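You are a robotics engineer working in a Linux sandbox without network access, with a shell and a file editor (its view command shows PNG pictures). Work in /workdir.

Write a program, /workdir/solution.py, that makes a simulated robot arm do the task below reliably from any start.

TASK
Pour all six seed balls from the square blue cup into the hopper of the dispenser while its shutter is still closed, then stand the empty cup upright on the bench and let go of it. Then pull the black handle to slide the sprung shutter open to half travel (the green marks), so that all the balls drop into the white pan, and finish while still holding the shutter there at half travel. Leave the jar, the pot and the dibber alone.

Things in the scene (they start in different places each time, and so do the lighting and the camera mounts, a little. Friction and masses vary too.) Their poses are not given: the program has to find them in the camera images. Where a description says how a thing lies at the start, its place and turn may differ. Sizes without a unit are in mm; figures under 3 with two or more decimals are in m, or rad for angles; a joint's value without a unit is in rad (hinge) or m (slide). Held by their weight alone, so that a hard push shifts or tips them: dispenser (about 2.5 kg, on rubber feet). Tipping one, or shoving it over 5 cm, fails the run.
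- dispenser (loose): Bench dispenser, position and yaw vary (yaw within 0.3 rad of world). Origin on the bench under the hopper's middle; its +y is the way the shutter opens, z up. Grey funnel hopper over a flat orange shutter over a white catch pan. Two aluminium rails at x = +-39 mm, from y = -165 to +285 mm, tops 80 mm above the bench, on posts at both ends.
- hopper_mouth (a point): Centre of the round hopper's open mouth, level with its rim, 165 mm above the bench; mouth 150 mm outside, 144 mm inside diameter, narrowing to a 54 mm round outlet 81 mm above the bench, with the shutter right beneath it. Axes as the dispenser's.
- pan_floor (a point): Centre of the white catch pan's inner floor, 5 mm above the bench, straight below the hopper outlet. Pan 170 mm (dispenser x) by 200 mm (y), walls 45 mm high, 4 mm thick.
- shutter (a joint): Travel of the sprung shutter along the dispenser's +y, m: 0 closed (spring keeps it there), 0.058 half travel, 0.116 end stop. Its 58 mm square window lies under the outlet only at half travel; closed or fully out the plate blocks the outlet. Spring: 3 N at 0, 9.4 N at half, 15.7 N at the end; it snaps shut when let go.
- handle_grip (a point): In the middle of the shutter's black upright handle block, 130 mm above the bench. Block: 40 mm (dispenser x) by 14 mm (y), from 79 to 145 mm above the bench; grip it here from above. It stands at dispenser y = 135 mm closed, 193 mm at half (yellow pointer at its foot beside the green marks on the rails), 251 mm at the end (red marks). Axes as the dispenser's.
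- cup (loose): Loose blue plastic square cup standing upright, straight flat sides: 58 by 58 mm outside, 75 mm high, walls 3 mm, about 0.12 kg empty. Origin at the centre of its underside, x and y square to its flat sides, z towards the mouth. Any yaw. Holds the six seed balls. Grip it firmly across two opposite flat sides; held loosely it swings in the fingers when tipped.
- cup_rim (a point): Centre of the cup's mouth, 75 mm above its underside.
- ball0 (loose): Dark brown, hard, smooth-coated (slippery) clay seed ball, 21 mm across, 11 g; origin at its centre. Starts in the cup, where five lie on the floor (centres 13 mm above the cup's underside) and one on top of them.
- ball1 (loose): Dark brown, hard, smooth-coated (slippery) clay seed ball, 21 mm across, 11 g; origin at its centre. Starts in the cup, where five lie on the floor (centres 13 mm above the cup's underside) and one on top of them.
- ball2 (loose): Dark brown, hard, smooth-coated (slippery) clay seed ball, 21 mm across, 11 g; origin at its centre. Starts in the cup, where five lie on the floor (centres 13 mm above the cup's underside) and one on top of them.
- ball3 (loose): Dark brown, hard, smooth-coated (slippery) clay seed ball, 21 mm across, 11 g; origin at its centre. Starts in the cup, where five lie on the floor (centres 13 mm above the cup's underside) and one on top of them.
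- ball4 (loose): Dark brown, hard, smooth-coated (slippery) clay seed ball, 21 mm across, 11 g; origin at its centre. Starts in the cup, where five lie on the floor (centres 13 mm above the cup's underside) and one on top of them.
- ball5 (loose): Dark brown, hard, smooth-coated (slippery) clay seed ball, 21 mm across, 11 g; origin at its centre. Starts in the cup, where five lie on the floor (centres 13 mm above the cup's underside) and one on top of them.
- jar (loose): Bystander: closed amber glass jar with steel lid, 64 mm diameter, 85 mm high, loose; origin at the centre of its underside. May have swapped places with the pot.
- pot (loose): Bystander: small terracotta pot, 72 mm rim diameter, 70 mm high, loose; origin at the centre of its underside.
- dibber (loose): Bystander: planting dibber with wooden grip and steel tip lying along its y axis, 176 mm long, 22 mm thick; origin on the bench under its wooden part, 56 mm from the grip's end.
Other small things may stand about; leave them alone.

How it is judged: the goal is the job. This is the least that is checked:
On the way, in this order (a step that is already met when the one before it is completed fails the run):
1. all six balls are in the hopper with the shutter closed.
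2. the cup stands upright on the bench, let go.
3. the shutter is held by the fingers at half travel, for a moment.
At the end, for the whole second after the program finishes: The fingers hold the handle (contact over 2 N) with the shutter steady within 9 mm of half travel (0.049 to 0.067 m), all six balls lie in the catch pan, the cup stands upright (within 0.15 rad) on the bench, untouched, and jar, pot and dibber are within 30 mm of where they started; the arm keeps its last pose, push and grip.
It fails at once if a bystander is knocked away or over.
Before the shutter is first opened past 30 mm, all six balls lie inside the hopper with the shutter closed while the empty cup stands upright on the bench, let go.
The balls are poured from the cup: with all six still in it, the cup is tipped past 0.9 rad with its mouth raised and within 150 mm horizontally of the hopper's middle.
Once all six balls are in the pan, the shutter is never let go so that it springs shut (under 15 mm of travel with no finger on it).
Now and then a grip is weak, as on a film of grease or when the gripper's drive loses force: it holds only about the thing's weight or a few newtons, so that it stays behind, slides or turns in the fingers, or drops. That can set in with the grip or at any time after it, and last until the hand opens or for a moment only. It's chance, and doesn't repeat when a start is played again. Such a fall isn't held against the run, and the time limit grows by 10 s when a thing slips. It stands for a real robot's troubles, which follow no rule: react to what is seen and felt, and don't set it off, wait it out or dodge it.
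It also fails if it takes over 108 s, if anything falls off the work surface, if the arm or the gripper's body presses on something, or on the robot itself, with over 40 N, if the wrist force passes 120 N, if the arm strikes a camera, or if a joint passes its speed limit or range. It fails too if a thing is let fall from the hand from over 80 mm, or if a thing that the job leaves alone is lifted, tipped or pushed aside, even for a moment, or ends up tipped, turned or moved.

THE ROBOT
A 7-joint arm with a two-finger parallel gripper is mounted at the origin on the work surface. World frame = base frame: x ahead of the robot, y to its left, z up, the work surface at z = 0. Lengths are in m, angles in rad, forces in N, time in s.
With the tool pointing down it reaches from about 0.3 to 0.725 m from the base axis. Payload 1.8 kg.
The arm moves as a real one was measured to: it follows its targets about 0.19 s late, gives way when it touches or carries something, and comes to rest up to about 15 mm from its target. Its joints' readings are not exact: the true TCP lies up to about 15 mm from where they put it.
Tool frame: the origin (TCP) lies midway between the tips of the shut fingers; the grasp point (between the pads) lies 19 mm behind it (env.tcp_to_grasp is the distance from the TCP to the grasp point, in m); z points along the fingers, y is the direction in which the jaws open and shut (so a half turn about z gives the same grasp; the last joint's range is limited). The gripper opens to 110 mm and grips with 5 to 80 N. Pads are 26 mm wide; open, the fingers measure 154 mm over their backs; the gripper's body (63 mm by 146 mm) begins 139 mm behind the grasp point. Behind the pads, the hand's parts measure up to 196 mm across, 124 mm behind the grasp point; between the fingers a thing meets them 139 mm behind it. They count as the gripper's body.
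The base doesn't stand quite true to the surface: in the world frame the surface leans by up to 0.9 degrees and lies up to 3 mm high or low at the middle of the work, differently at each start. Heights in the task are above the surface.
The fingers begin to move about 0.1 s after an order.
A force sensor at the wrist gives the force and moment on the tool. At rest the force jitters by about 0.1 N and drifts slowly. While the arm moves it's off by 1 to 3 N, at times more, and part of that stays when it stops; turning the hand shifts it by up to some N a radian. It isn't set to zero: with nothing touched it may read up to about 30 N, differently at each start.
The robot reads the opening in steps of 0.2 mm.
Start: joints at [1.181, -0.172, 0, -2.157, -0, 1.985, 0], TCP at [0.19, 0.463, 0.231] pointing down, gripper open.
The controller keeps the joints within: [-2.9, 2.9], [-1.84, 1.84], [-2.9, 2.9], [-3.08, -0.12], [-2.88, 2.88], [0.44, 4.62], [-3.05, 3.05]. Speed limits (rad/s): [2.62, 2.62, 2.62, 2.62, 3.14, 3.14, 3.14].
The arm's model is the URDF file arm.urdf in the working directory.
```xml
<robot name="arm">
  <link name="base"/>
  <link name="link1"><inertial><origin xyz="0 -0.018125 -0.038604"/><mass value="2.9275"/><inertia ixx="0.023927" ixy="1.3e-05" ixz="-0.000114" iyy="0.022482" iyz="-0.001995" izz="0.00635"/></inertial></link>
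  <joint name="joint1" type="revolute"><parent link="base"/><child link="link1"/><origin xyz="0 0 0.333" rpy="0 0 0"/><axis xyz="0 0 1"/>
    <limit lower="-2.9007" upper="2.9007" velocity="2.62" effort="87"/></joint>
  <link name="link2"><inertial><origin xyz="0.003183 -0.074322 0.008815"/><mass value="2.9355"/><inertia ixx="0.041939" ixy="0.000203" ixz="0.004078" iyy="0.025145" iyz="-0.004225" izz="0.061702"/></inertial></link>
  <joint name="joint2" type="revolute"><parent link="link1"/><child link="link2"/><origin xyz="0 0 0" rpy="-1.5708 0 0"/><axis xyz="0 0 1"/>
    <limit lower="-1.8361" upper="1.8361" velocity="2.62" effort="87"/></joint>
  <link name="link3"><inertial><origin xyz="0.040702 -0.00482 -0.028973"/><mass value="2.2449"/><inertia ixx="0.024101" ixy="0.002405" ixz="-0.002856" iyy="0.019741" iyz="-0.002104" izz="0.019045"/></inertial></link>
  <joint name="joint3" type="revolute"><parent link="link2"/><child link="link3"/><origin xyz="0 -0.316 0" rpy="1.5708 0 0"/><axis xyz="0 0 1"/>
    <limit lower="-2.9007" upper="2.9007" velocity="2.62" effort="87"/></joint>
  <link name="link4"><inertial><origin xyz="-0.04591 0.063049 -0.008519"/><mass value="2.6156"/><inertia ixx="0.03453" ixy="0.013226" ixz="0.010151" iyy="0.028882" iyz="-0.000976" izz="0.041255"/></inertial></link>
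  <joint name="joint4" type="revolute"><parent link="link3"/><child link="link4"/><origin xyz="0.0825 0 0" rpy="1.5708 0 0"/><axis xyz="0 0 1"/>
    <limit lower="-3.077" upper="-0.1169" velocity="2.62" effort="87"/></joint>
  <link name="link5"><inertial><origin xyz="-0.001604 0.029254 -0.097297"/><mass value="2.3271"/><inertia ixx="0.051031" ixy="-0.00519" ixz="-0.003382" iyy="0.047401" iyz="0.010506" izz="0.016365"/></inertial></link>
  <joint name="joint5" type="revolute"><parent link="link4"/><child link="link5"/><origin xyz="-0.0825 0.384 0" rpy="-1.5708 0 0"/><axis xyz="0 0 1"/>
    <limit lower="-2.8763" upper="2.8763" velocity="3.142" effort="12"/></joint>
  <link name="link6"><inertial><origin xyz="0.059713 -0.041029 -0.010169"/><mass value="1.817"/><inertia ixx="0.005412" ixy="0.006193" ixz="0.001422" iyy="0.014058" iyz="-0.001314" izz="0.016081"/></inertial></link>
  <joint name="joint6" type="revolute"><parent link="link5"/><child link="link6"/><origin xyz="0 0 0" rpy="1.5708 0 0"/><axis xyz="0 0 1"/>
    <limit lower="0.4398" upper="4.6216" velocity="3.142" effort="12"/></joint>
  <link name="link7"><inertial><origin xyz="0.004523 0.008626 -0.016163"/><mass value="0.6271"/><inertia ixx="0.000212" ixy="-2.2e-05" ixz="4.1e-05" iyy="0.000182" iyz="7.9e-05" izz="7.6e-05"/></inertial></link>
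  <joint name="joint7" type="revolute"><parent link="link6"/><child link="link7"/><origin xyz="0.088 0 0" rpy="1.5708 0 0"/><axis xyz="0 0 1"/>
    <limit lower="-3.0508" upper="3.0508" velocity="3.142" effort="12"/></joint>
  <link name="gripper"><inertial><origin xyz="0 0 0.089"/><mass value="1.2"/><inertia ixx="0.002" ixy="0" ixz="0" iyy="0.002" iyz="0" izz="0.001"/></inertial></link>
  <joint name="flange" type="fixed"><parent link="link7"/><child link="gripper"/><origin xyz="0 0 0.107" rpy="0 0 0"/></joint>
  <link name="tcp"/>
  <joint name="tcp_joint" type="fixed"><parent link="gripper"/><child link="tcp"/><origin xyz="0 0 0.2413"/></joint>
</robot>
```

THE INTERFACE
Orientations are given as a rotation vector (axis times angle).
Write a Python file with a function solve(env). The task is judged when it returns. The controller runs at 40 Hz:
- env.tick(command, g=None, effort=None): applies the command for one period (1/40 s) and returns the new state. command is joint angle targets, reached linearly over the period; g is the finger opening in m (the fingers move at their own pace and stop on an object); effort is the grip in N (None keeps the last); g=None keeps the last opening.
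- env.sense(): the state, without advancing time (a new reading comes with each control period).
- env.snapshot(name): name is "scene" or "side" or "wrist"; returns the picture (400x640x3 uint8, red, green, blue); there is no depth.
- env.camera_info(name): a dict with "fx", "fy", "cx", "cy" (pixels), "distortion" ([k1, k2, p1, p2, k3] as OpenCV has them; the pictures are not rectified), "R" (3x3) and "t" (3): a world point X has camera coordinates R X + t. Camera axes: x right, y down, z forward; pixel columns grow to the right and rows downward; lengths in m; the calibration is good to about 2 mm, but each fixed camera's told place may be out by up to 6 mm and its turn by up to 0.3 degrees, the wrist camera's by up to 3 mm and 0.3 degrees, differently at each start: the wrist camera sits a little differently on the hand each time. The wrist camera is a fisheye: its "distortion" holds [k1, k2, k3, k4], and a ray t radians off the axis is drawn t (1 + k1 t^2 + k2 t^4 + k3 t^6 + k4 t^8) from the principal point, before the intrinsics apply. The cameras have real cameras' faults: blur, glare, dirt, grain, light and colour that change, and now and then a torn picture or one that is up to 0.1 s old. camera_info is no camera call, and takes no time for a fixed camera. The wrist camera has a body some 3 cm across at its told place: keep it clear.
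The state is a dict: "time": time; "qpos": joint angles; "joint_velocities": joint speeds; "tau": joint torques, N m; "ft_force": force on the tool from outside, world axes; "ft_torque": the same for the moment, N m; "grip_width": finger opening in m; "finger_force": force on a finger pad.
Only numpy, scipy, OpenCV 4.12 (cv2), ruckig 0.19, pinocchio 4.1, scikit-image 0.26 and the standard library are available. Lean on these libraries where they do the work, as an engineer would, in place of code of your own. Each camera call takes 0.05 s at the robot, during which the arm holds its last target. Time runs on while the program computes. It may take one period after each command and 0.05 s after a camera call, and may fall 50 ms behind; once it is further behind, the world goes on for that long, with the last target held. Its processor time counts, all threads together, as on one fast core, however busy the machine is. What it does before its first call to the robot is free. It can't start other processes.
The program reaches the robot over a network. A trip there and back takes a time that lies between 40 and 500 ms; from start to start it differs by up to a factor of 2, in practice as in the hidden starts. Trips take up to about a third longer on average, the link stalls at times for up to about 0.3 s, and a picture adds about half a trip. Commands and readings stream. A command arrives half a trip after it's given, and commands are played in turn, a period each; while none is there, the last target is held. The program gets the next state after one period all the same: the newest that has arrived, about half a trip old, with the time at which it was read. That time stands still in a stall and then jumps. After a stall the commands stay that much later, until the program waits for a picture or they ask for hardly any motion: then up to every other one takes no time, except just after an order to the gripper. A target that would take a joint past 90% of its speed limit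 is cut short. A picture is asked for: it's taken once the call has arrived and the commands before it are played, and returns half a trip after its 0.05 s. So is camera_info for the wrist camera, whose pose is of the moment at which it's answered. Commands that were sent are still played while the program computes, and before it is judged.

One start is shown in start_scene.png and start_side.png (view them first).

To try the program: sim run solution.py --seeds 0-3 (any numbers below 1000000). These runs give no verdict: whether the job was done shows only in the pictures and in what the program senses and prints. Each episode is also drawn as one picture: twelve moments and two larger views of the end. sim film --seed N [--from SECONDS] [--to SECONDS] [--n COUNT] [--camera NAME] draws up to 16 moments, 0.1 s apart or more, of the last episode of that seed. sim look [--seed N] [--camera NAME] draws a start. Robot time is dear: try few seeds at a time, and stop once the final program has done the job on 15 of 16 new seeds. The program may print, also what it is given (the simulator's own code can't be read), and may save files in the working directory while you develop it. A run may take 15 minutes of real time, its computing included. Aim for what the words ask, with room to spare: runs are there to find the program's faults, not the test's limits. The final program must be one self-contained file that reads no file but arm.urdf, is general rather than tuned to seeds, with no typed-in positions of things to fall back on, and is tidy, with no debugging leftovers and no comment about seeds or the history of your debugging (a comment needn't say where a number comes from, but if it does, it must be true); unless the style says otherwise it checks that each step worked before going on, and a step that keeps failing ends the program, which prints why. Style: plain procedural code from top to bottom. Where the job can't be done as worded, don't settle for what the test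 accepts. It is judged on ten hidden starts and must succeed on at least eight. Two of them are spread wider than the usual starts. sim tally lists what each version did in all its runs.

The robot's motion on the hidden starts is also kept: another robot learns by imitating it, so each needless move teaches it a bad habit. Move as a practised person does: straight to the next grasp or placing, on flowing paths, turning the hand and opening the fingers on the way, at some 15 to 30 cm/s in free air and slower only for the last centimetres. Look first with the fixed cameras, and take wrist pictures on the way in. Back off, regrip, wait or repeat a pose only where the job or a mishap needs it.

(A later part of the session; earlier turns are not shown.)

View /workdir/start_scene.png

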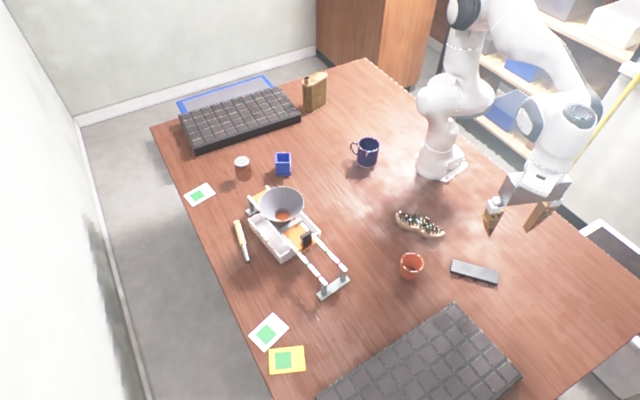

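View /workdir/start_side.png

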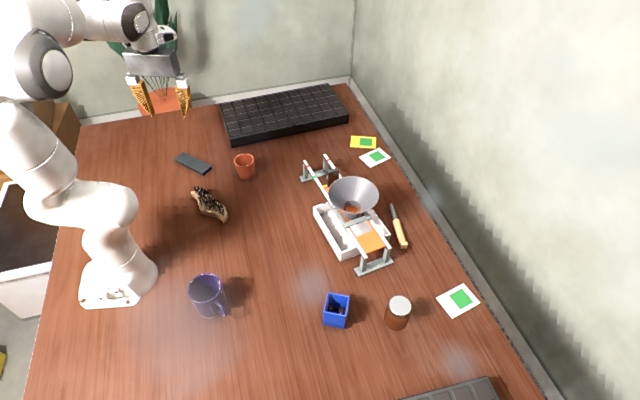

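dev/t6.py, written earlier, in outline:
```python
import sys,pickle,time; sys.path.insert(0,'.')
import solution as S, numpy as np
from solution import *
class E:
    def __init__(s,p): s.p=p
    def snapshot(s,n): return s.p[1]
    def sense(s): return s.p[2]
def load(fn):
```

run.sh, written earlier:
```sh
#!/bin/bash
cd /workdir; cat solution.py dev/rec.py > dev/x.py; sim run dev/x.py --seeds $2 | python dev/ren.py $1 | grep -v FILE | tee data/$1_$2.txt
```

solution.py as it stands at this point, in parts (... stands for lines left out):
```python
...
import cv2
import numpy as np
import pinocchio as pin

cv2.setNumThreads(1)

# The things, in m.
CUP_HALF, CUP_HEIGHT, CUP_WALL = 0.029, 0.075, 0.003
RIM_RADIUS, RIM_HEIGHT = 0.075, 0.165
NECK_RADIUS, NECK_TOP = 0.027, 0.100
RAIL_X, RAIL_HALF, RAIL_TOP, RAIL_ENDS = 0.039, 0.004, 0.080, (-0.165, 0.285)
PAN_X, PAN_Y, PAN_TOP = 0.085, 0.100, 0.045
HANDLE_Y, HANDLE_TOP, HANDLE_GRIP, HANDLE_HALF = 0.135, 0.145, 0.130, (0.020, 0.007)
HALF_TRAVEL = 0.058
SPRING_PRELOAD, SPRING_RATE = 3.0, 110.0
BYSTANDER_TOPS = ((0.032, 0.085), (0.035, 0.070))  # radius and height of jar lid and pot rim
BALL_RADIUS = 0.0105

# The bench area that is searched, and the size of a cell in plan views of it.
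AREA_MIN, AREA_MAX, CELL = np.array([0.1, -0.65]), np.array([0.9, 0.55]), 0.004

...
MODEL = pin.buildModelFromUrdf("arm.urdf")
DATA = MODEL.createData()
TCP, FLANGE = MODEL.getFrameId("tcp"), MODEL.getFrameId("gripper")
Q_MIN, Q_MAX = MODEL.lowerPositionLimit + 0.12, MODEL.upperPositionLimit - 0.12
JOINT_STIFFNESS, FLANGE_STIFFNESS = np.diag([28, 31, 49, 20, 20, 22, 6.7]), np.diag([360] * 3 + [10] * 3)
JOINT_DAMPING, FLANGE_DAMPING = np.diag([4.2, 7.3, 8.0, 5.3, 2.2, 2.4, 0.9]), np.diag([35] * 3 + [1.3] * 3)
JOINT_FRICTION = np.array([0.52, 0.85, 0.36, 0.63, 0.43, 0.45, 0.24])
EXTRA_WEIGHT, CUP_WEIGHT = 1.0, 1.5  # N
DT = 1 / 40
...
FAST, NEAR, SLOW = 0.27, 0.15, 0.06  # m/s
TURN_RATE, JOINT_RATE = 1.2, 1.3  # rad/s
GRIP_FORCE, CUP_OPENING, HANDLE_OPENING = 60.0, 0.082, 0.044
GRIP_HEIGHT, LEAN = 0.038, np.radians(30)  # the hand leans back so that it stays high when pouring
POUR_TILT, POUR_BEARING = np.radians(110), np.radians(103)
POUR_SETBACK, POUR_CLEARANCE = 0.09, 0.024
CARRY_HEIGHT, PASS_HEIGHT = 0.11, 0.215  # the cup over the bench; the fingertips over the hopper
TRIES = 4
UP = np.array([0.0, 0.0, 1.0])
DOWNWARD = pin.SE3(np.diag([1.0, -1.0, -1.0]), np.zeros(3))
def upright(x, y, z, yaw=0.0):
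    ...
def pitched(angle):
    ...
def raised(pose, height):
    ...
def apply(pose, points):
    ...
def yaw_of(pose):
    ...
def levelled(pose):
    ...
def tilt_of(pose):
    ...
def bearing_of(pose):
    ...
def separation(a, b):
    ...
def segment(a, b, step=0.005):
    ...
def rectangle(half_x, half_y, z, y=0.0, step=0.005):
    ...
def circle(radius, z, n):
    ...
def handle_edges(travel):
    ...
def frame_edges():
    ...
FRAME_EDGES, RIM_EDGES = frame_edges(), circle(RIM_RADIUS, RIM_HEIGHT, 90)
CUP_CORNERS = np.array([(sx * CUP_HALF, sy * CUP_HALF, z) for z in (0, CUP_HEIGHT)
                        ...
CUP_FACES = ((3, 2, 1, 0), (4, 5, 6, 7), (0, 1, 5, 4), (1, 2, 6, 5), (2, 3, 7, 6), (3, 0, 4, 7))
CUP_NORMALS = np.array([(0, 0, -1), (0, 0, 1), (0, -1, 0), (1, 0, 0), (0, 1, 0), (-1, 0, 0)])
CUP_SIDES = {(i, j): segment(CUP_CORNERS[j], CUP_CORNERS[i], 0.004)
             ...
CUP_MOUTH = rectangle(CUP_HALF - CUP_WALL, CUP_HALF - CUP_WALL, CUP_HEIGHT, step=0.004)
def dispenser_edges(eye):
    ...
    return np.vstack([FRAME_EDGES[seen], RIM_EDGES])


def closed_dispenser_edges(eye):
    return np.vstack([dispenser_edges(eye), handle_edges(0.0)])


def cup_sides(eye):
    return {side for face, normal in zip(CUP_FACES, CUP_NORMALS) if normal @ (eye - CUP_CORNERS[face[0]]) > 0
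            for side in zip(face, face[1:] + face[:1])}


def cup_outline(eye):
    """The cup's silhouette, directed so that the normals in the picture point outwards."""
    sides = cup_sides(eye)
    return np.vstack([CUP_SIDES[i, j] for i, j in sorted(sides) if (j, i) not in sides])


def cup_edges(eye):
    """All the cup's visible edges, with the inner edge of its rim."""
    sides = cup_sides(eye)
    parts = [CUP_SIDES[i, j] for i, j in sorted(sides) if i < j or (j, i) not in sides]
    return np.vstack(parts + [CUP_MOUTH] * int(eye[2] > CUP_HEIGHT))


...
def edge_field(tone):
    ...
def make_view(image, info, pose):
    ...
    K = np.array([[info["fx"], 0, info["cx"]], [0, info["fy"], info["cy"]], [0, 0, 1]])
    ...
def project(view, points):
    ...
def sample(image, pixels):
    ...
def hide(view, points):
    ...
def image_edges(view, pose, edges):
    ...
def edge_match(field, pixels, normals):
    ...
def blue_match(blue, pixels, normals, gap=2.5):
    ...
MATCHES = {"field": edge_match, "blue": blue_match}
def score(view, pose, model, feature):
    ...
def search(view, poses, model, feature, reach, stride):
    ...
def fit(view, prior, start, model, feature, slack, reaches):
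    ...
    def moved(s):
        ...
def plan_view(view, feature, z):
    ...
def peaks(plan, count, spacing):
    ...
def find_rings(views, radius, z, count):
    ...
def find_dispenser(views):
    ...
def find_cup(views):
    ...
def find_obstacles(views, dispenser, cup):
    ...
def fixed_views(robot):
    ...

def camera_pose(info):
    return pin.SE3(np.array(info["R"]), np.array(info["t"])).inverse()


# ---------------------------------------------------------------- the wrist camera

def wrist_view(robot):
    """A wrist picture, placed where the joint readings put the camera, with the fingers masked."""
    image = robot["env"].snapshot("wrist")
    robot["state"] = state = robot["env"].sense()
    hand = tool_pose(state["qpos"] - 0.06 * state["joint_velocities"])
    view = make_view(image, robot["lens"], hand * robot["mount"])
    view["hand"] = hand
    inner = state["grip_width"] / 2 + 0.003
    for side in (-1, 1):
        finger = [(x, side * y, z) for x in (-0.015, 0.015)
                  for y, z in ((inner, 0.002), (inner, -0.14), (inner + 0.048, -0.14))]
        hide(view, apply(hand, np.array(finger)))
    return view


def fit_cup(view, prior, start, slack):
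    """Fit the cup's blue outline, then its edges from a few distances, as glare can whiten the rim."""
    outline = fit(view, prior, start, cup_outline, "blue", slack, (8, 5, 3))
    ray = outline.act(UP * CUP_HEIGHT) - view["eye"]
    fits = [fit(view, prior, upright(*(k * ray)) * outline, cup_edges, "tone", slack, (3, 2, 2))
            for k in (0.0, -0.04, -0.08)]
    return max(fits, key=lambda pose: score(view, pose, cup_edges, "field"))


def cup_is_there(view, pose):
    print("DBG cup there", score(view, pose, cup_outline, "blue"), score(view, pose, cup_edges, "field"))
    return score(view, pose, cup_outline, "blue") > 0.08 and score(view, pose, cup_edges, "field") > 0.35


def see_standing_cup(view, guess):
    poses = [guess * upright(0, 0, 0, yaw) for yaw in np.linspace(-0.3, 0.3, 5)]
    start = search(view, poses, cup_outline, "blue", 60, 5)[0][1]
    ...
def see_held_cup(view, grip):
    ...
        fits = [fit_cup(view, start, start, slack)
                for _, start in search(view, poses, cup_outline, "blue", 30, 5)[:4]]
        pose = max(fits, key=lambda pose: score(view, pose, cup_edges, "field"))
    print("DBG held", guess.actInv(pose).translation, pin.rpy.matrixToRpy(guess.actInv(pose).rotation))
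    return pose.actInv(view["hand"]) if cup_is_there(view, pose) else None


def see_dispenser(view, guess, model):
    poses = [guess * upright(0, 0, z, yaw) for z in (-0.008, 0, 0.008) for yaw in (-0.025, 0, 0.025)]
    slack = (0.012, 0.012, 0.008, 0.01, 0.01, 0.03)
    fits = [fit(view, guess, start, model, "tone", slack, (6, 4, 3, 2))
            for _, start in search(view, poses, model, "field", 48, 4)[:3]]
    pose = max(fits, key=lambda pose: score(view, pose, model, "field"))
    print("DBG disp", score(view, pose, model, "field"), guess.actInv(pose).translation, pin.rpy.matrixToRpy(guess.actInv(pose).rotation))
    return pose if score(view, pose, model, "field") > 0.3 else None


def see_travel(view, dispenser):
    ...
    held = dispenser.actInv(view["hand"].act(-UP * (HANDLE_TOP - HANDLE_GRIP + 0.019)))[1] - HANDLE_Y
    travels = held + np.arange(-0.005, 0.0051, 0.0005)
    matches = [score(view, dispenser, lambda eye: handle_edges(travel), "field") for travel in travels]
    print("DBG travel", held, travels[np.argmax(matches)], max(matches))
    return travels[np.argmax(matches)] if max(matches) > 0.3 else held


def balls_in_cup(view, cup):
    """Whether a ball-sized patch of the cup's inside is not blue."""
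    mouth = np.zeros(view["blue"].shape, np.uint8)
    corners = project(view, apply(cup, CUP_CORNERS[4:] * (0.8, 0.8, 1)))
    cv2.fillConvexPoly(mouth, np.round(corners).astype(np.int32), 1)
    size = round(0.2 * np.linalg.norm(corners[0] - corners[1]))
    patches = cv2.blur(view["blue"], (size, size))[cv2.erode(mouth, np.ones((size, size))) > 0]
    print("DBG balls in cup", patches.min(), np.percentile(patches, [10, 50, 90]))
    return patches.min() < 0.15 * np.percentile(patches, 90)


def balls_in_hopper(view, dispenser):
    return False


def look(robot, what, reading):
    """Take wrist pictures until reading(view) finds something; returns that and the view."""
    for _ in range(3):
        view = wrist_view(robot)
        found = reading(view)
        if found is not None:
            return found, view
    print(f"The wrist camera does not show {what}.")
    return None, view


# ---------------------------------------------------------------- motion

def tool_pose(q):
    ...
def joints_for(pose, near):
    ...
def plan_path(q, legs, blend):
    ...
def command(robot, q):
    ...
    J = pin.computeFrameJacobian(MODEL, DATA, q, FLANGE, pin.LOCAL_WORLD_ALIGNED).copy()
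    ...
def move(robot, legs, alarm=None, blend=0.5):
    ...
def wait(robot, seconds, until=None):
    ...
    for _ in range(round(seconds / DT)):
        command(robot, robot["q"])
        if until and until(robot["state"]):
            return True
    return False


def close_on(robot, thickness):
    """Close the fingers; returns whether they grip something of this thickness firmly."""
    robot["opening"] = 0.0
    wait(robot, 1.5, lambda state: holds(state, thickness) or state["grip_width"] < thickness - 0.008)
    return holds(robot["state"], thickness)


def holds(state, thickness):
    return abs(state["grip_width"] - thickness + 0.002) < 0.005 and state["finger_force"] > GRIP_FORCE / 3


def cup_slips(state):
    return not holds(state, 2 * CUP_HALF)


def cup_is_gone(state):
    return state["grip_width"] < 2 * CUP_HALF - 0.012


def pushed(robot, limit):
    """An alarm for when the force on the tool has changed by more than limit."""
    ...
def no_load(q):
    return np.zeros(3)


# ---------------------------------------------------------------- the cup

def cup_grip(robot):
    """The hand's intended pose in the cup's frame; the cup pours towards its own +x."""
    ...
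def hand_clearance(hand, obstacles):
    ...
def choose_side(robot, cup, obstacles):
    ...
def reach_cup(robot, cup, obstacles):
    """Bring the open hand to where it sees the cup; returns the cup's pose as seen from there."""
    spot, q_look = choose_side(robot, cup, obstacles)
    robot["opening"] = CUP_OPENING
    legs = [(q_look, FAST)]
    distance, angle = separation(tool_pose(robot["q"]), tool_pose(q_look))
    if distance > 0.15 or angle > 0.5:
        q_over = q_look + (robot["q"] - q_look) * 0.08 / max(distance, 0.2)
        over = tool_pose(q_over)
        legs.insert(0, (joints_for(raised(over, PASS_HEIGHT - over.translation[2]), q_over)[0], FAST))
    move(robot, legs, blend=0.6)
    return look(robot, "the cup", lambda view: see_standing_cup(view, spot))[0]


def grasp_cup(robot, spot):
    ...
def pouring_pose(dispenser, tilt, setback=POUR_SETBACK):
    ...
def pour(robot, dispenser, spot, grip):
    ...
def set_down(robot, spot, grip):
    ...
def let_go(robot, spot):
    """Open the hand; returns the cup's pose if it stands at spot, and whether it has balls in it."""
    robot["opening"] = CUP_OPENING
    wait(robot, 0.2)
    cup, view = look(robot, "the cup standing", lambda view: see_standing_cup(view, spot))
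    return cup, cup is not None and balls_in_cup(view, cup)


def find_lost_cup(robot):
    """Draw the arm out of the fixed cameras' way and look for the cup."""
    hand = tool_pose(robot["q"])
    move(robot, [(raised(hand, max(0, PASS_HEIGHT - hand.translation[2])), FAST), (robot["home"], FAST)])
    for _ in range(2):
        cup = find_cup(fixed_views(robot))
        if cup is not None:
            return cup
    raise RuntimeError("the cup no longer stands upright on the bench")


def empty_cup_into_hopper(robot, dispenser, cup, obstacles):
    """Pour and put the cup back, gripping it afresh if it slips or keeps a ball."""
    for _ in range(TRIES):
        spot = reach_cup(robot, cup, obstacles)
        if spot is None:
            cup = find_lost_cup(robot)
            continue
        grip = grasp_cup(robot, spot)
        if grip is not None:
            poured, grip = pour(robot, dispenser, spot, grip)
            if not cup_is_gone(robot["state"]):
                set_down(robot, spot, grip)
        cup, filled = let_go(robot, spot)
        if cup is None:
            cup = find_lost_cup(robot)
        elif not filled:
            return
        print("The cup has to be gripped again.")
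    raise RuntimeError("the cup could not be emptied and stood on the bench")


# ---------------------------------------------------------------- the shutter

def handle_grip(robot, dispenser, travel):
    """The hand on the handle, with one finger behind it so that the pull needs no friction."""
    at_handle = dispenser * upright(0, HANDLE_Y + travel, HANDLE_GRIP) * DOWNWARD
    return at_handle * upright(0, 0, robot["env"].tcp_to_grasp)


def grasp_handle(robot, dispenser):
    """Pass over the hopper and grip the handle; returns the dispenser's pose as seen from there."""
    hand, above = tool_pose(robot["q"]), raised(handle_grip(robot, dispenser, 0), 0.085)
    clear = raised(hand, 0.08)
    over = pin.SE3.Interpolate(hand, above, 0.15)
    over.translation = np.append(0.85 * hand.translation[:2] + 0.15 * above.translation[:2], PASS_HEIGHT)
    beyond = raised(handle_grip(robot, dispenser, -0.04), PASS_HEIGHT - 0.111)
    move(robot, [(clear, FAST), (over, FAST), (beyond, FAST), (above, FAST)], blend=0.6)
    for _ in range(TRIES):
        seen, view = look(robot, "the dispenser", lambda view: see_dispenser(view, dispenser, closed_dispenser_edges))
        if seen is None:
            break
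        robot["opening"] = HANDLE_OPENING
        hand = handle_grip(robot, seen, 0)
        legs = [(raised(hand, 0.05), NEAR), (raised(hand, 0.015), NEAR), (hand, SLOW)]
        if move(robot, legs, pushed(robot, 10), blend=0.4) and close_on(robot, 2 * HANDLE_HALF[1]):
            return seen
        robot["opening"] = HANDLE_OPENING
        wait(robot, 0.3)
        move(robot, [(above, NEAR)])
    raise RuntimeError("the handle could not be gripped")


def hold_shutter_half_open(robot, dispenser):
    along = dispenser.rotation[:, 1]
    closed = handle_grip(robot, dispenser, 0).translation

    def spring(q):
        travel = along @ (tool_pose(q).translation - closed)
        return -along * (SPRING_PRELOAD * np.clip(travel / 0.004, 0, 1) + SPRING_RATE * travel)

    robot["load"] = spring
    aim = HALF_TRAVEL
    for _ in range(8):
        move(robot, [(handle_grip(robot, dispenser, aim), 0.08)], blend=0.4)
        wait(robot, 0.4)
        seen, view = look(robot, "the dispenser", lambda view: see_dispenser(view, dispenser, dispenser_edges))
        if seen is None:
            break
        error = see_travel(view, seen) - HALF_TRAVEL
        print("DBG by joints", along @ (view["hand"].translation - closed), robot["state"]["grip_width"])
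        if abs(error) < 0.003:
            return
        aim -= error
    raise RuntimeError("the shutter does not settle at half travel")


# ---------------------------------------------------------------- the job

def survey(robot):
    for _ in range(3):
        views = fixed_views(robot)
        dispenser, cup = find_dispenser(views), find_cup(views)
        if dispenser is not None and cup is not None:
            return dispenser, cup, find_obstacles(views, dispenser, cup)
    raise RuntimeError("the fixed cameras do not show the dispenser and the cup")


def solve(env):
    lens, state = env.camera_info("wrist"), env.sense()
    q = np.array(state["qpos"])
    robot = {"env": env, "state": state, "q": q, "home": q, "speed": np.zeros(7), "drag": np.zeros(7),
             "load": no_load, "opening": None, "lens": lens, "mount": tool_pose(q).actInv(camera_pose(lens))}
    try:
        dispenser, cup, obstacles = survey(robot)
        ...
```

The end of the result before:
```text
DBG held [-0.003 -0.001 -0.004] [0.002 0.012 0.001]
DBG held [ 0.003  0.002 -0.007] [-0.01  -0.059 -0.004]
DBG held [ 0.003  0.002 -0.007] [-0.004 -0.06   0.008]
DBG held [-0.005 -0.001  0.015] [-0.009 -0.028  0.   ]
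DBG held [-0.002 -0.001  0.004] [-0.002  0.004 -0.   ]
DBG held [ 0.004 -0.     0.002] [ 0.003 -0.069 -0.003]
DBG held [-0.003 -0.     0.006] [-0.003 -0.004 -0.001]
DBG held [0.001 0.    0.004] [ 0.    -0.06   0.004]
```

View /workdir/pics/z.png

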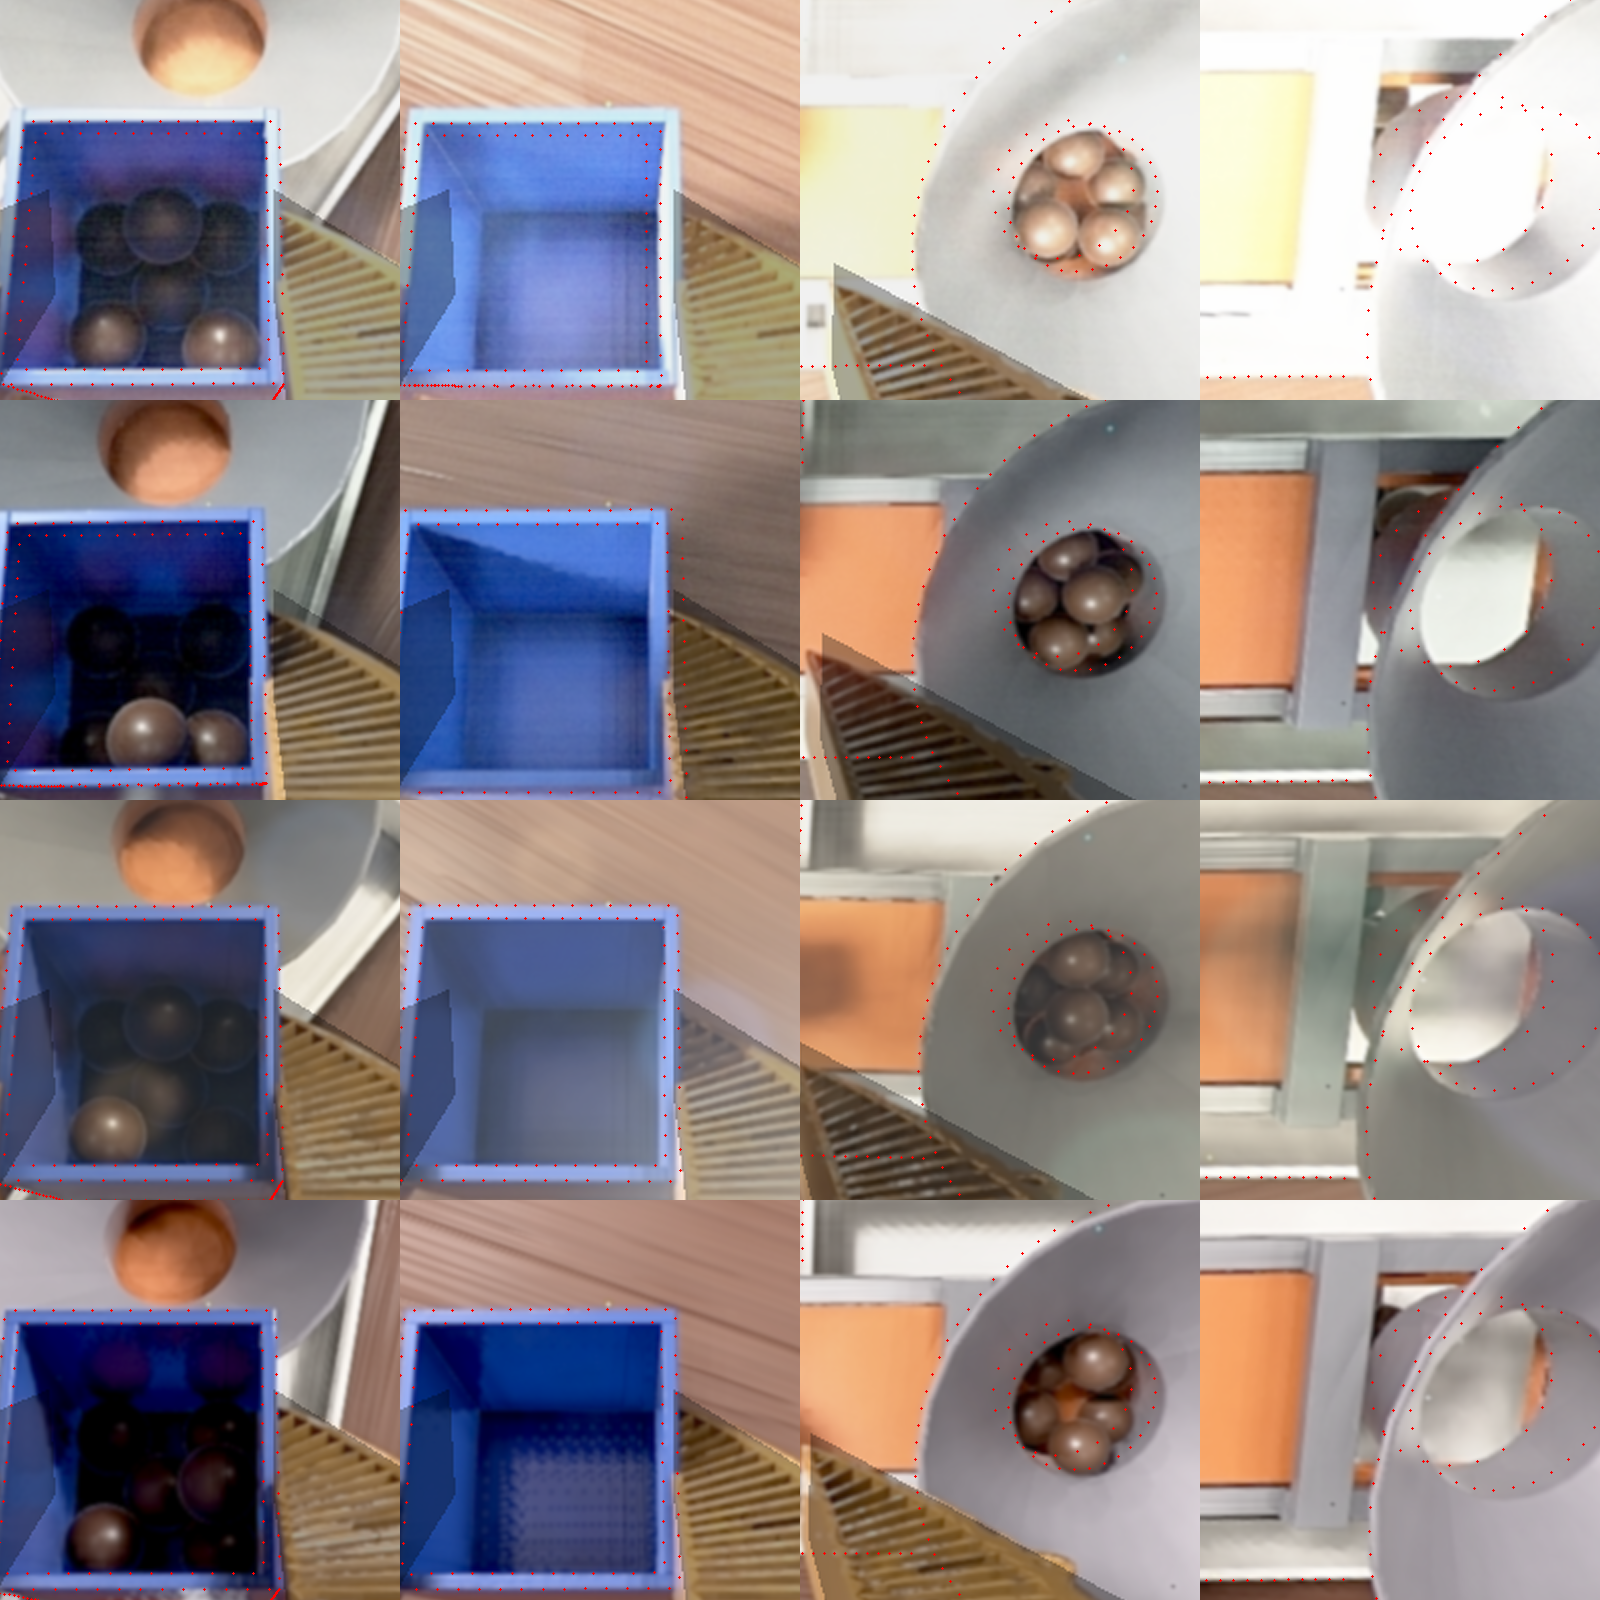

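```bash
cd /workdir; python - <<'E'
s=open('solution.py').read()
a=s.index('def wrist_view'); b=s.index('def cup_is_there')
s=s[:a]+'''def wrist_view(robot):
    """A wrist picture, placed where the joint readings put the camera."""
    image = robot["env"].snapshot("wrist")
    robot["state"] = state = robot["env"].sense()
    hand = tool_pose(state["qpos"] - 0.06 * state["joint_velocities"])
    return dict(make_view(image, robot["lens"], hand * robot["mount"]), hand=hand, opening=state["grip_width"])


def hide_fingers(view):
    inner = view["opening"] / 2 + 0.003
    for side in (-1, 1):
        finger = [(x, side * y, z) for x in (-0.015, 0.015)
                  for y, z in ((inner, 0.002), (inner, -0.14), (inner + 0.048, -0.14))]
        hide(view, apply(view["hand"], np.array(finger)))


def fit_cup(view, prior, start, slack):
    """Fit the cup's blue outline, then both edges of its rim, which glare often turns white."""
    outline = fit(view, prior, start, cup_outline, "blue", slack, (8, 5, 3))
    ray = outline.act(UP * CUP_HEIGHT) - view["eye"]
    poses = [upright(*(k * ray)) * pose for k in np.linspace(-0.1, 0.06, 9) for pose in [outline]]
    fits = [fit(view, prior, pose, cup_edges, "tone", slack, (2, 2))
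            for _, pose in search(view, poses, cup_edges, "field", 8, 2)[:3]]
    return max(fits, key=lambda pose: score(view, pose, cup_edges, "field"))


'''+s[b:]
s=s.replace('''def see_dispenser(view, guess, model):
''','''def see_dispenser(view, guess, model):
    hide_fingers(view)
''')
s=s.replace('''def cup_sides(eye):''','''def ball_edges(eye):
    facing = pin.Quaternion.FromTwoVectors(UP, eye).matrix()
    return (circle(BALL_RADIUS, 0, 48).reshape(-1, 3) @ facing.T).reshape(-1, 6)


def cup_sides(eye):''')
s=s.replace("0.027, 0.100","0.027, 0.104")
open('solution.py','w').write(s)
E
cat > dev/t7.py <<'E'
import sys; sys.path.insert(0,'dev')
from t6 import *
import io,contextlib
def bm(v,p,zs,reach):
    return max(search(v,[p*upright(0,0,z)],ball_edges,'field',reach,2)[0][0] for z in zs)
def neck(v,D):
    g=np.mgrid[-1:1:15j,-1:1:15j].reshape(2,-1).T;g=g[np.hypot(*g.T)<=1]*0.022
    px=project(v,apply(D,np.c_[g,np.full(len(g),0.104)]));b=sample(v['rgb'],px)
    c=circle(0.04,0.121,40);c=c[c[:,1]<0.01];cb=np.median(sample(v['rgb'],project(v,apply(D,c[:,:3]))),axis=0)
    return np.median(b[g[:,1]<0],axis=0)[2]/cb[2],np.median(b[g[:,1]>0],axis=0)[2]/cb[2]
for fn in sys.argv[1:]:
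    d,W,F=load(fn); G=cup_grip({'env':E}); out=[]
    with contextlib.redirect_stdout(io.StringIO()):
        D0=find_dispenser(F)
        for k in (1,2):
            v=W[k]; g=see_held_cup(v,G); p=v['hand']*g.inverse()
            out.append(bm(v,p,(0.013,0.03),30))
        D=see_dispenser(W[1],D0,closed_dispenser_edges);out.append(bm(W[1],D,(0.092,0.108),16))
        D=see_dispenser(W[4],D0,closed_dispenser_edges);out.append(bm(W[4],D,(0.092,0.108),20));n0=neck(W[4],D)
        D=see_dispenser(W[-1],D,dispenser_edges);out.append(bm(W[-1],D,(0.092,0.108),24));n1=neck(W[-1],D)
    print(fn,'cup full/empty, hopper empty/full/drained',np.array(out),np.array(n0),np.array(n1))
E
python dev/t6.py data/a_?.pkl | grep -E "held|there"; python dev/t7.py data/a_?.pkl
```

```text
DBG cup there 0.12752854824066162 0.7196469852868267
DBG held [-0.003 -0.001  0.004] [-0.002  0.007 -0.001]
DBG cup there 0.12752854824066162 0.7196469852868267
DBG cup there 0.09051831066608429 0.6635433249992776
DBG held [-0.008 -0.001  0.008] [-0.004  0.062  0.002]
DBG cup there 0.09051831066608429 0.6635433249992776
DBG cup there 0.2534729838371277 0.8213492808627241
DBG held [0.002 0.003 0.002] [-0.001 -0.061  0.009]
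DBG cup there 0.2534729838371277 0.8213492808627241
DBG cup there 0.29065999388694763 0.7628717511441313
DBG held [-0.004  0.002  0.005] [-0.006  0.02  -0.005]
DBG cup there 0.29065999388694763 0.7628717511441313
DBG cup there 0.34171387553215027 0.8607839587903093
DBG held [ 0.008  0.    -0.   ] [-0.004 -0.116 -0.001]
DBG cup there 0.34171387553215027 0.8607839587903093
DBG cup there 0.22878187894821167 0.8056773272105995
DBG held [0.004 0.    0.   ] [-0.003 -0.067 -0.002]
DBG cup there 0.22878187894821167 0.8056773272105995
DBG cup there 0.40407371520996094 0.8552194099752706
DBG held [0.001 0.001 0.003] [-0.001 -0.059 -0.001]
DBG cup there 0.40407371520996094 0.8552194099752706
DBG cup there 0.40740329027175903 0.8257664049841817
DBG held [0.001 0.001 0.003] [-0.001 -0.057  0.002]
DBG cup there 0.40740329027175903 0.8257664049841817
data/a_0.pkl cup full/empty, hopper empty/full/drained [0.496 0.221 0.307 0.653 0.18 ] [0.441 0.4  ] [0.987 1.084]
data/a_1.pkl cup full/empty, hopper empty/full/drained [0.614 0.178 0.387 0.526 0.365] [0.247 0.244] [0.873 2.478]
data/a_2.pkl cup full/empty, hopper empty/full/drained [0.503 0.256 0.38  0.457 0.336] [0.429 0.377] [1.042 1.599]
data/a_3.pkl cup full/empty, hopper empty/full/drained [0.562 0.237 0.393 0.676 0.339] [0.252 0.11 ] [1.174 1.449]
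```

```bash
cd /workdir; python - <<'E'
s=open('solution.py').read()
def sub(a,b,new):
    global s
    i=s.index(a); j=s.index(b,i+1); s=s[:i]+new+s[j:]
sub('def cup_sides(eye):','def cup_outline','''def cup_sides(eye, steepness=0.0):
    """The directed sides of the faces that eye sees at more than a grazing angle."""
    sides = set()
    for face, normal in zip(CUP_FACES, CUP_NORMALS):
        ray = eye - CUP_CORNERS[face[0]]
        if normal @ ray > steepness * np.linalg.norm(ray):
            sides.update(zip(face, face[1:] + face[:1]))
    return sides


''')
s=s.replace('''    """All the cup's visible edges, with the inner edge of its rim."""
    sides = cup_sides(eye)''','''    """The cup's well-seen edges, with the inner edge of its rim."""
    sides = cup_sides(eye, 0.2)''')
s=s.replace("* pose for k in np.linspace(-0.1, 0.06, 9) for pose in [outline]]","* outline for k in np.linspace(-0.1, 0.06, 9)]")
sub('def balls_in_cup','def look(','''def balls_in_cup(view, cup):
    """Whether the round edge of a ball shows inside the cup."""
    match = search(view, [cup * upright(0, 0, z) for z in (0.013, 0.03)], ball_edges, "field", 30, 2)[0][0]
    print("DBG balls in cup", match)
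    return match > 0.4


def neck_colour(view, dispenser, y):
    """The colour in the hopper's neck around y, relative to that of the funnel beyond it."""
    patch = np.vstack([circle(radius, NECK_TOP, 16)[:, :3] for radius in (0.004, 0.008, 0.012)]) + (0, y, 0)
    funnel = circle(0.04, 0.121, 40)[20:, :3]
    inner, outer = (np.median(sample(view["rgb"], project(view, apply(dispenser, points))), axis=0)
                    for points in (patch, funnel))
    return inner / (outer + 1)


def neck_is_blocked(view, dispenser):
    """Whether dark balls fill the neck, where the white pan and the grey wall should show."""
    print("DBG neck", [neck_colour(view, dispenser, y) for y in (-0.01, 0.01)])
    return max(neck_colour(view, dispenser, y)[2] for y in (-0.01, 0.01)) < 0.62


''')
sub('def close_on','def holds','''def close_on(robot, thickness):
    """Close the fingers gently; returns whether they grip something of this thickness firmly."""
    for opening in np.arange(robot["opening"], thickness - 0.004, -0.12 * DT):
        robot["opening"] = opening
        command(robot, robot["q"])
    robot["opening"] = 0.0
    return wait(robot, 1.0, lambda state: holds(state, thickness))


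''')
s=s.replace('''def cup_is_gone''','''def handle_slips(state):
    return not holds(state, 2 * HANDLE_HALF[1])


def cup_is_gone''')
s=s.replace('''    return np.zeros(3)

''','''    return np.zeros(3)


def cup_load(q):
    return -CUP_WEIGHT * UP

''',1)
s=s.replace('''returns the cup's pose as seen from there."""
    spot, q_look''','''returns the cup's pose from there, and the view."""
    spot, q_look''').replace('see_standing_cup(view, spot))[0]','see_standing_cup(view, spot))')
sub('def pour(','def find_lost_cup','''def slippage(grip, seen):
    """How far the cup has slid and turned between the pads."""
    return separation(*(pose.inverse() * upright(0, 0, GRIP_HEIGHT) for pose in (grip, seen)))


def pour(robot, dispenser, spot, grip):
    """Carry the cup to the hopper and tip it; returns whether tipping began, and the grip."""
    robot["load"] = cup_load
    ready = pouring_pose(dispenser, 0.15, POUR_SETBACK + 0.01)
    legs = [(raised(spot, 0.015) * grip, NEAR), (raised(spot, CARRY_HEIGHT) * grip, FAST), (ready * grip, FAST)]
    if not move(robot, legs, cup_slips, blend=0.6):
        return False, grip
    seen, view = look(robot, "the cup in the hand", lambda view: see_held_cup(view, grip))
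    if seen is None:
        return False, grip
    slide, turn = slippage(grip, seen)
    print("DBG slippage", slide, turn)
    if slide > 0.012 or turn > 0.2:
        return False, seen
    hide(view, apply(view["hand"] * seen.inverse(), CUP_CORNERS * 1.1))
    hopper = see_dispenser(view, dispenser, closed_dispenser_edges)
    hopper = dispenser if hopper is None else hopper
    legs = [(pouring_pose(hopper, tilt) * grip, FAST, 1.0) for tilt in (0.45, 0.8, 1.15)]
    legs += [(pouring_pose(hopper, tilt) * grip, FAST, 0.55) for tilt in (1.35, np.pi / 2, POUR_TILT)]
    if move(robot, legs, cup_slips):
        wait(robot, 0.2, cup_slips)
    return True, grip


def set_down(robot, spot, grip):
    """Right the cup, carry it back to spot and lower it until the bench bears it."""
    cup = tool_pose(robot["q"]) * grip.inverse()
    legs = []
    if tilt_of(cup) > 1.1:
        edge = upright(CUP_HALF, 0, 0)
        legs.append((cup * edge * pitched(1.0 - tilt_of(cup)) * edge.inverse() * grip, FAST))
    if np.linalg.norm((cup.translation - spot.translation)[:2]) > 0.02:
        legs.append((raised(spot, CARRY_HEIGHT) * grip, FAST))
    if not move(robot, legs + [(raised(spot, 0.045) * grip, FAST)], cup_is_gone, blend=0.6):
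        return
    seen = look(robot, "the cup in the hand", lambda view: see_held_cup(view, grip))[0]
    legs = []
    if seen is not None:
        slide, turn = slippage(grip, seen)
        print("DBG slippage", slide, turn)
        if slide > 0.008 or turn > 0.12:
            grip = seen
            legs.append((raised(spot, 0.03) * grip, NEAR))
    legs.append((raised(spot, 0.012) * grip, NEAR))
    rest = robot["state"]["ft_force"][2]
    for depth in (0.003, 0.009, 0.016, 0.025):
        move(robot, legs + [(raised(spot, -depth) * grip, 0.04)], pushed(robot, 8), blend=0.4)
        if wait(robot, 0.25, lambda state: state["ft_force"][2] - rest > 1.5 or cup_is_gone(state)):
            print("DBG down", depth, robot["state"]["ft_force"][2] - rest)
            return
        legs = []
    raise RuntimeError("the cup does not meet the bench")


def let_go(robot):
    robot.update(opening=CUP_OPENING, load=no_load)
    wait(robot, 0.15)


''')
sub('def empty_cup_into_hopper','# ------','''def empty_cup_into_hopper(robot, dispenser, cup, obstacles):
    """Pour and put the cup back, gripping it afresh if it slips or keeps a ball."""
    tipped = False
    for _ in range(TRIES):
        spot, view = reach_cup(robot, cup, obstacles)
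        if spot is None:
            cup = find_lost_cup(robot)
            continue
        if tipped and not balls_in_cup(view, spot):
            return
        cup, grip = spot, grasp_cup(robot, spot)
        if grip is not None:
            began, grip = pour(robot, dispenser, spot, grip)
            tipped = tipped or began
            if not cup_is_gone(robot["state"]):
                set_down(robot, spot, grip)
        lost = cup_is_gone(robot["state"])
        let_go(robot)
        if tipped and not lost:
            standing, view = look(robot, "the cup standing", lambda view: see_standing_cup(view, spot))
            if standing is not None and not balls_in_cup(view, standing):
                return
        print("The cup slipped or is not empty; going for it again.")
    raise RuntimeError("the cup could not be emptied and stood on the bench")


''')
sub('def hold_shutter_half_open','# ------','''def hold_shutter_half_open(robot, dispenser):
    """Pull against the spring until the wrist camera shows half travel and an empty hopper."""
    along = dispenser.rotation[:, 1]
    closed = handle_grip(robot, dispenser, 0).translation

    def spring(q):
        travel = along @ (tool_pose(q).translation - closed)
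        return -along * (SPRING_PRELOAD * np.clip(travel / 0.004, 0, 1) + SPRING_RATE * travel)

    robot["load"] = spring
    aim, shake = HALF_TRAVEL, []
    for _ in range(2 * TRIES):
        legs = [(handle_grip(robot, dispenser, aim + offset), 0.08) for offset in shake + [0]]
        if not move(robot, legs, handle_slips, blend=0.4) or wait(robot, 0.4, handle_slips):
            print("The grip on the handle went weak; renewing it with a finger still behind the handle.")
            robot["opening"] = min(robot["state"]["grip_width"] + 0.016, 0.11)
            wait(robot, 0.4)
            close_on(robot, 2 * HANDLE_HALF[1])
            continue
        seen, view = look(robot, "the dispenser", lambda view: see_dispenser(view, dispenser, dispenser_edges))
        if seen is None:
            raise RuntimeError("the shutter's travel cannot be checked")
        error = see_travel(view, seen) - HALF_TRAVEL
        print("DBG by joints", along @ (view["hand"].translation - closed), robot["state"]["grip_width"])
        shake = []
        if handle_slips(robot["state"]):
            continue
        if abs(error) > 0.004:
            aim -= error
        elif neck_is_blocked(view, seen):
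            shake = [0.02, -0.02]
        else:
            return
    raise RuntimeError("the shutter does not settle at half travel with the hopper empty")


''')
s=s.replace('''        robot["opening"] = HANDLE_OPENING
        hand = handle_grip''','''        print("DBG full", neck_colour(view, seen, 0))
        robot["opening"] = HANDLE_OPENING
        hand = handle_grip''')
s=s.replace("SPRING_PRELOAD, SPRING_RATE = 3.0, 110.0","SPRING_PRELOAD, SPRING_RATE = 3.5, 110.0  # N, with a little friction, and N/m")
open('solution.py','w').write(s)
E
python dev/t6.py data/a_?.pkl | grep -E "held"; dev/run.sh b 4-7 | grep -v -E "DBG (cup [0-9]|dispenser|side)" | sed -E 's/([0-9]\.[0-9]{4})[0-9]+/\1/g'
```

```text
DBG held [-0.003 -0.001  0.005] [0.    0.013 0.002]
DBG held [-0.005 -0.001  0.007] [0.005 0.032 0.005]
DBG held [-0.001  0.002  0.003] [-0.008 -0.018  0.006]
DBG held [-0.002  0.002  0.004] [-0.01  -0.01  -0.006]
DBG held [-0.001 -0.     0.003] [ 0.002 -0.012  0.004]
DBG held [ 0.003 -0.     0.002] [-0.004 -0.061 -0.009]
DBG held [-0.003  0.     0.005] [ 0.003 -0.004  0.002]
DBG held [0.006 0.    0.002] [-0.003 -0.124 -0.004]
seed 4: ran (26.27 s, 0.28 s of it while the program computed)
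  peaks (forces smoothed over 0.04 s; joint_speed as a share of its limit): {'wrist_N': 9.27, 'joint_speed': 0.42}
  printed:
    DBG standing [-0.0066  0.0005  0.0014] [0.001  0.0035 0.0579]
    DBG cup there 0.3170 0.8897
    DBG grip [ 0.0001 -0.0005 -0.0007] [ 0.001  -0.0009  0.0014]
    DBG cup there 0.2051 0.8298
    DBG held [0.0011 0.0004 0.0012] [0.0005 0.0216 0.0012]
    DBG cup there 0.2051 0.8298
    DBG slippage 0.0023 0.0216
    DBG disp 0.7704 [ 0.0063 -0.015  -0.0011] [-0.0163 -0.0011 -0.0119]
    DBG cup there 0.2610 0.8472
    DBG held [ 0.0059  0.0009 -0.0005] [-0.0046 -0.0403 -0.0047]
    DBG cup there 0.2610 0.8472
    DBG slippage 0.0045 0.0408
    DBG down 0.003 8.2610
    DBG standing [ 0.0016 -0.0003  0.0018] [0.0026 0.0052 0.0012]
    DBG cup there 0.2539 0.8507
    DBG balls in cup 0.2735
    DBG disp 0.6838 [ 0.0166 -0.0075  0.0045] [-0.0077 -0.0077  0.0031]
    DBG full [0.8897 0.6588 0.4975]
    DBG disp 0.7927 [-0.0007  0.0024  0.0036] [-0.0023 -0.0053  0.0011]
    DBG travel 0.0573 0.0558 0.4834
    DBG by joints 0.0602 0.0119
    DBG neck [array([1.0389, 0.9866, 0.9421], dtype=float32), array([2.6327, 2.6174, 2.5978], dtype=float32)]
    Done: the shutter is held at half travel.
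seed 5: ran (28.47 s, 0.28 s of it while the program computed)
  peaks (forces smoothed over 0.04 s; joint_speed as a share of its limit): {'wrist_N': 9.52, 'joint_speed': 0.43}
  printed:
    DBG standing [ 0.0007 -0.0105 -0.0031] [ 0.0004  0.0016 -0.011 ]
    DBG cup there 0.4710 0.9316
    DBG grip [ 0.001  -0.0002 -0.0007] [0.0006 0.0011 0.0003]
    DBG cup there 0.2679 0.9272
    DBG held [ 0.0008 -0.0008  0.0006] [-0.0028  0.0031  0.0038]
    DBG cup there 0.2679 0.9272
    DBG slippage 0.0012 0.0056
    DBG disp 0.8158 [ 0.0058 -0.0112 -0.0005] [-0.0057 -0.0036 -0.0227]
    DBG cup there 0.2529 0.8363
    DBG held [ 0.0045 -0.0005 -0.0014] [-0.0073 -0.0452 -0.0079]
    DBG cup there 0.2529 0.8363
    DBG slippage 0.0031 0.0464
    DBG down 0.003 1.5054
    DBG standing [0.0023 0.0001 0.0004] [-0.0003  0.002   0.0014]
    DBG cup there 0.3363 0.8447
    DBG balls in cup 0.3755
    DBG disp 0.7369 [ 0.0152 -0.008   0.0076] [-0.0029 -0.022  -0.019 ]
    DBG full [0.6519 0.4315 0.315 ]
    DBG disp 0.7807 [-0.0013  0.0035  0.0023] [ 0.0001 -0.0007  0.0038]
    DBG travel 0.0577 0.0557 0.6142
    DBG by joints 0.0615 0.0119
    DBG neck [array([1.0678, 0.9668, 0.9668], dtype=float32), array([3.5265, 3.6574, 3.6293], dtype=float32)]
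    Done: the shutter is held at half travel.
seed 6: ran (30.57 s, 0.39 s of it while the program computed)
  peaks (forces smoothed over 0.04 s; joint_speed as a share of its limit): {'wrist_N': 9.66, 'joint_speed': 0.41}
  printed:
    DBG standing [-0.0139 -0.0008  0.0028] [0.0005 0.0028 0.0426]
    DBG cup there 0.2291 0.8115
    DBG grip [ 0.0008 -0.0001 -0.0006] [0.0001 0.0004 0.001 ]
    DBG cup there 0.1834 0.7906
    DBG held [ 0.0032 -0.0006 -0.0002] [-0.0015 -0.0107 -0.0047]
    DBG cup there 0.1834 0.7906
    DBG slippage 0.0028 0.0117
    DBG disp 0.7162 [ 0.0024 -0.0173 -0.0036] [-0.0103 -0.0036 -0.0071]
    DBG cup there 0.1768 0.6835
    DBG held [ 0.0041 -0.0007  0.0038] [-0.0002 -0.0243 -0.0008]
    DBG cup there 0.1768 0.6835
    DBG slippage 0.0049 0.0243
    DBG down 0.003 1.7791
    DBG standing [ 0.0089 -0.0016  0.0015] [0.0008 0.0038 0.0089]
    DBG cup there 0.0998 0.4917
    DBG balls in cup 0.2192
    DBG disp 0.6623 [ 0.0079 -0.0138  0.0125] [-0.0108 -0.0117  0.0064]
    DBG full [0.8714 0.6982 0.6013]
    DBG disp 0.7334 [-0.0014  0.0032  0.0011] [ 0.0015 -0.0011  0.004 ]
    DBG travel 0.0585 0.0560 0.4659
    DBG by joints 0.0618 0.0112
    DBG neck [array([0.911 , 0.8593, 0.8293], dtype=float32), array([1.8754, 1.7691, 1.6752], dtype=float32)]
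    Done: the shutter is held at half travel.
seed 7: ran (26.4 s, 0.35 s of it while the program computed)
  peaks (forces smoothed over 0.04 s; joint_speed as a share of its limit): {'wrist_N': 9.37, 'joint_speed': 0.42}
  printed:
    DBG standing [-0.013  -0.0039 -0.0032] [-0.0002  0.0025  0.0853]
    DBG cup there 0.3372 0.9677
    DBG grip [ 0.0004 -0.0003 -0.0007] [ 0.0003 -0.0005  0.0013]
    DBG cup there 0.1577 0.8393
    DBG held [ 0.0051  0.0013 -0.0013] [-0.0037 -0.0335 -0.0016]
    DBG cup there 0.1577 0.8393
    DBG slippage 0.0042 0.0337
    DBG disp 0.7296 [ 0.0076 -0.0111 -0.0065] [ 0.0086 -0.0064 -0.0021]
    DBG cup there 0.3385 0.9063
    DBG held [ 0.0059  0.0009 -0.0009] [-0.0069 -0.0456 -0.0057]
    DBG cup there 0.3385 0.9063
    DBG slippage 0.0044 0.0465
    DBG down 0.003 8.2558
    DBG standing [0.0023 0.0006 0.0007] [ 0.0001  0.0028 -0.0013]
    DBG cup there 0.2550 0.9577
    DBG balls in cup 0.2667
    DBG disp 0.7253 [ 0.0201 -0.0058  0.0086] [ 0.0014 -0.0166  0.0164]
    DBG full [0.7047 0.5004 0.4175]
    DBG disp 0.7559 [-0.0005  0.0029  0.0007] [ 0.0016 -0.0048  0.0046]
    DBG travel 0.0578 0.0558 0.5209
    DBG by joints 0.0607 0.0117
    DBG neck [array([0.9346, 0.9061, 0.8955], dtype=float32), array([1.3953, 1.2755, 1.2429], dtype=float32)]
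    Done: the shutter is held at half travel.
seed 4 drawn, picture: /workdir/pics/film_36_4.png
seed 5 drawn, picture: /workdir/pics/film_36_5.png
seed 6 drawn, picture: /workdir/pics/film_36_6.png
seed 7 drawn, picture: /workdir/pics/film_36_7.png
4 run
```

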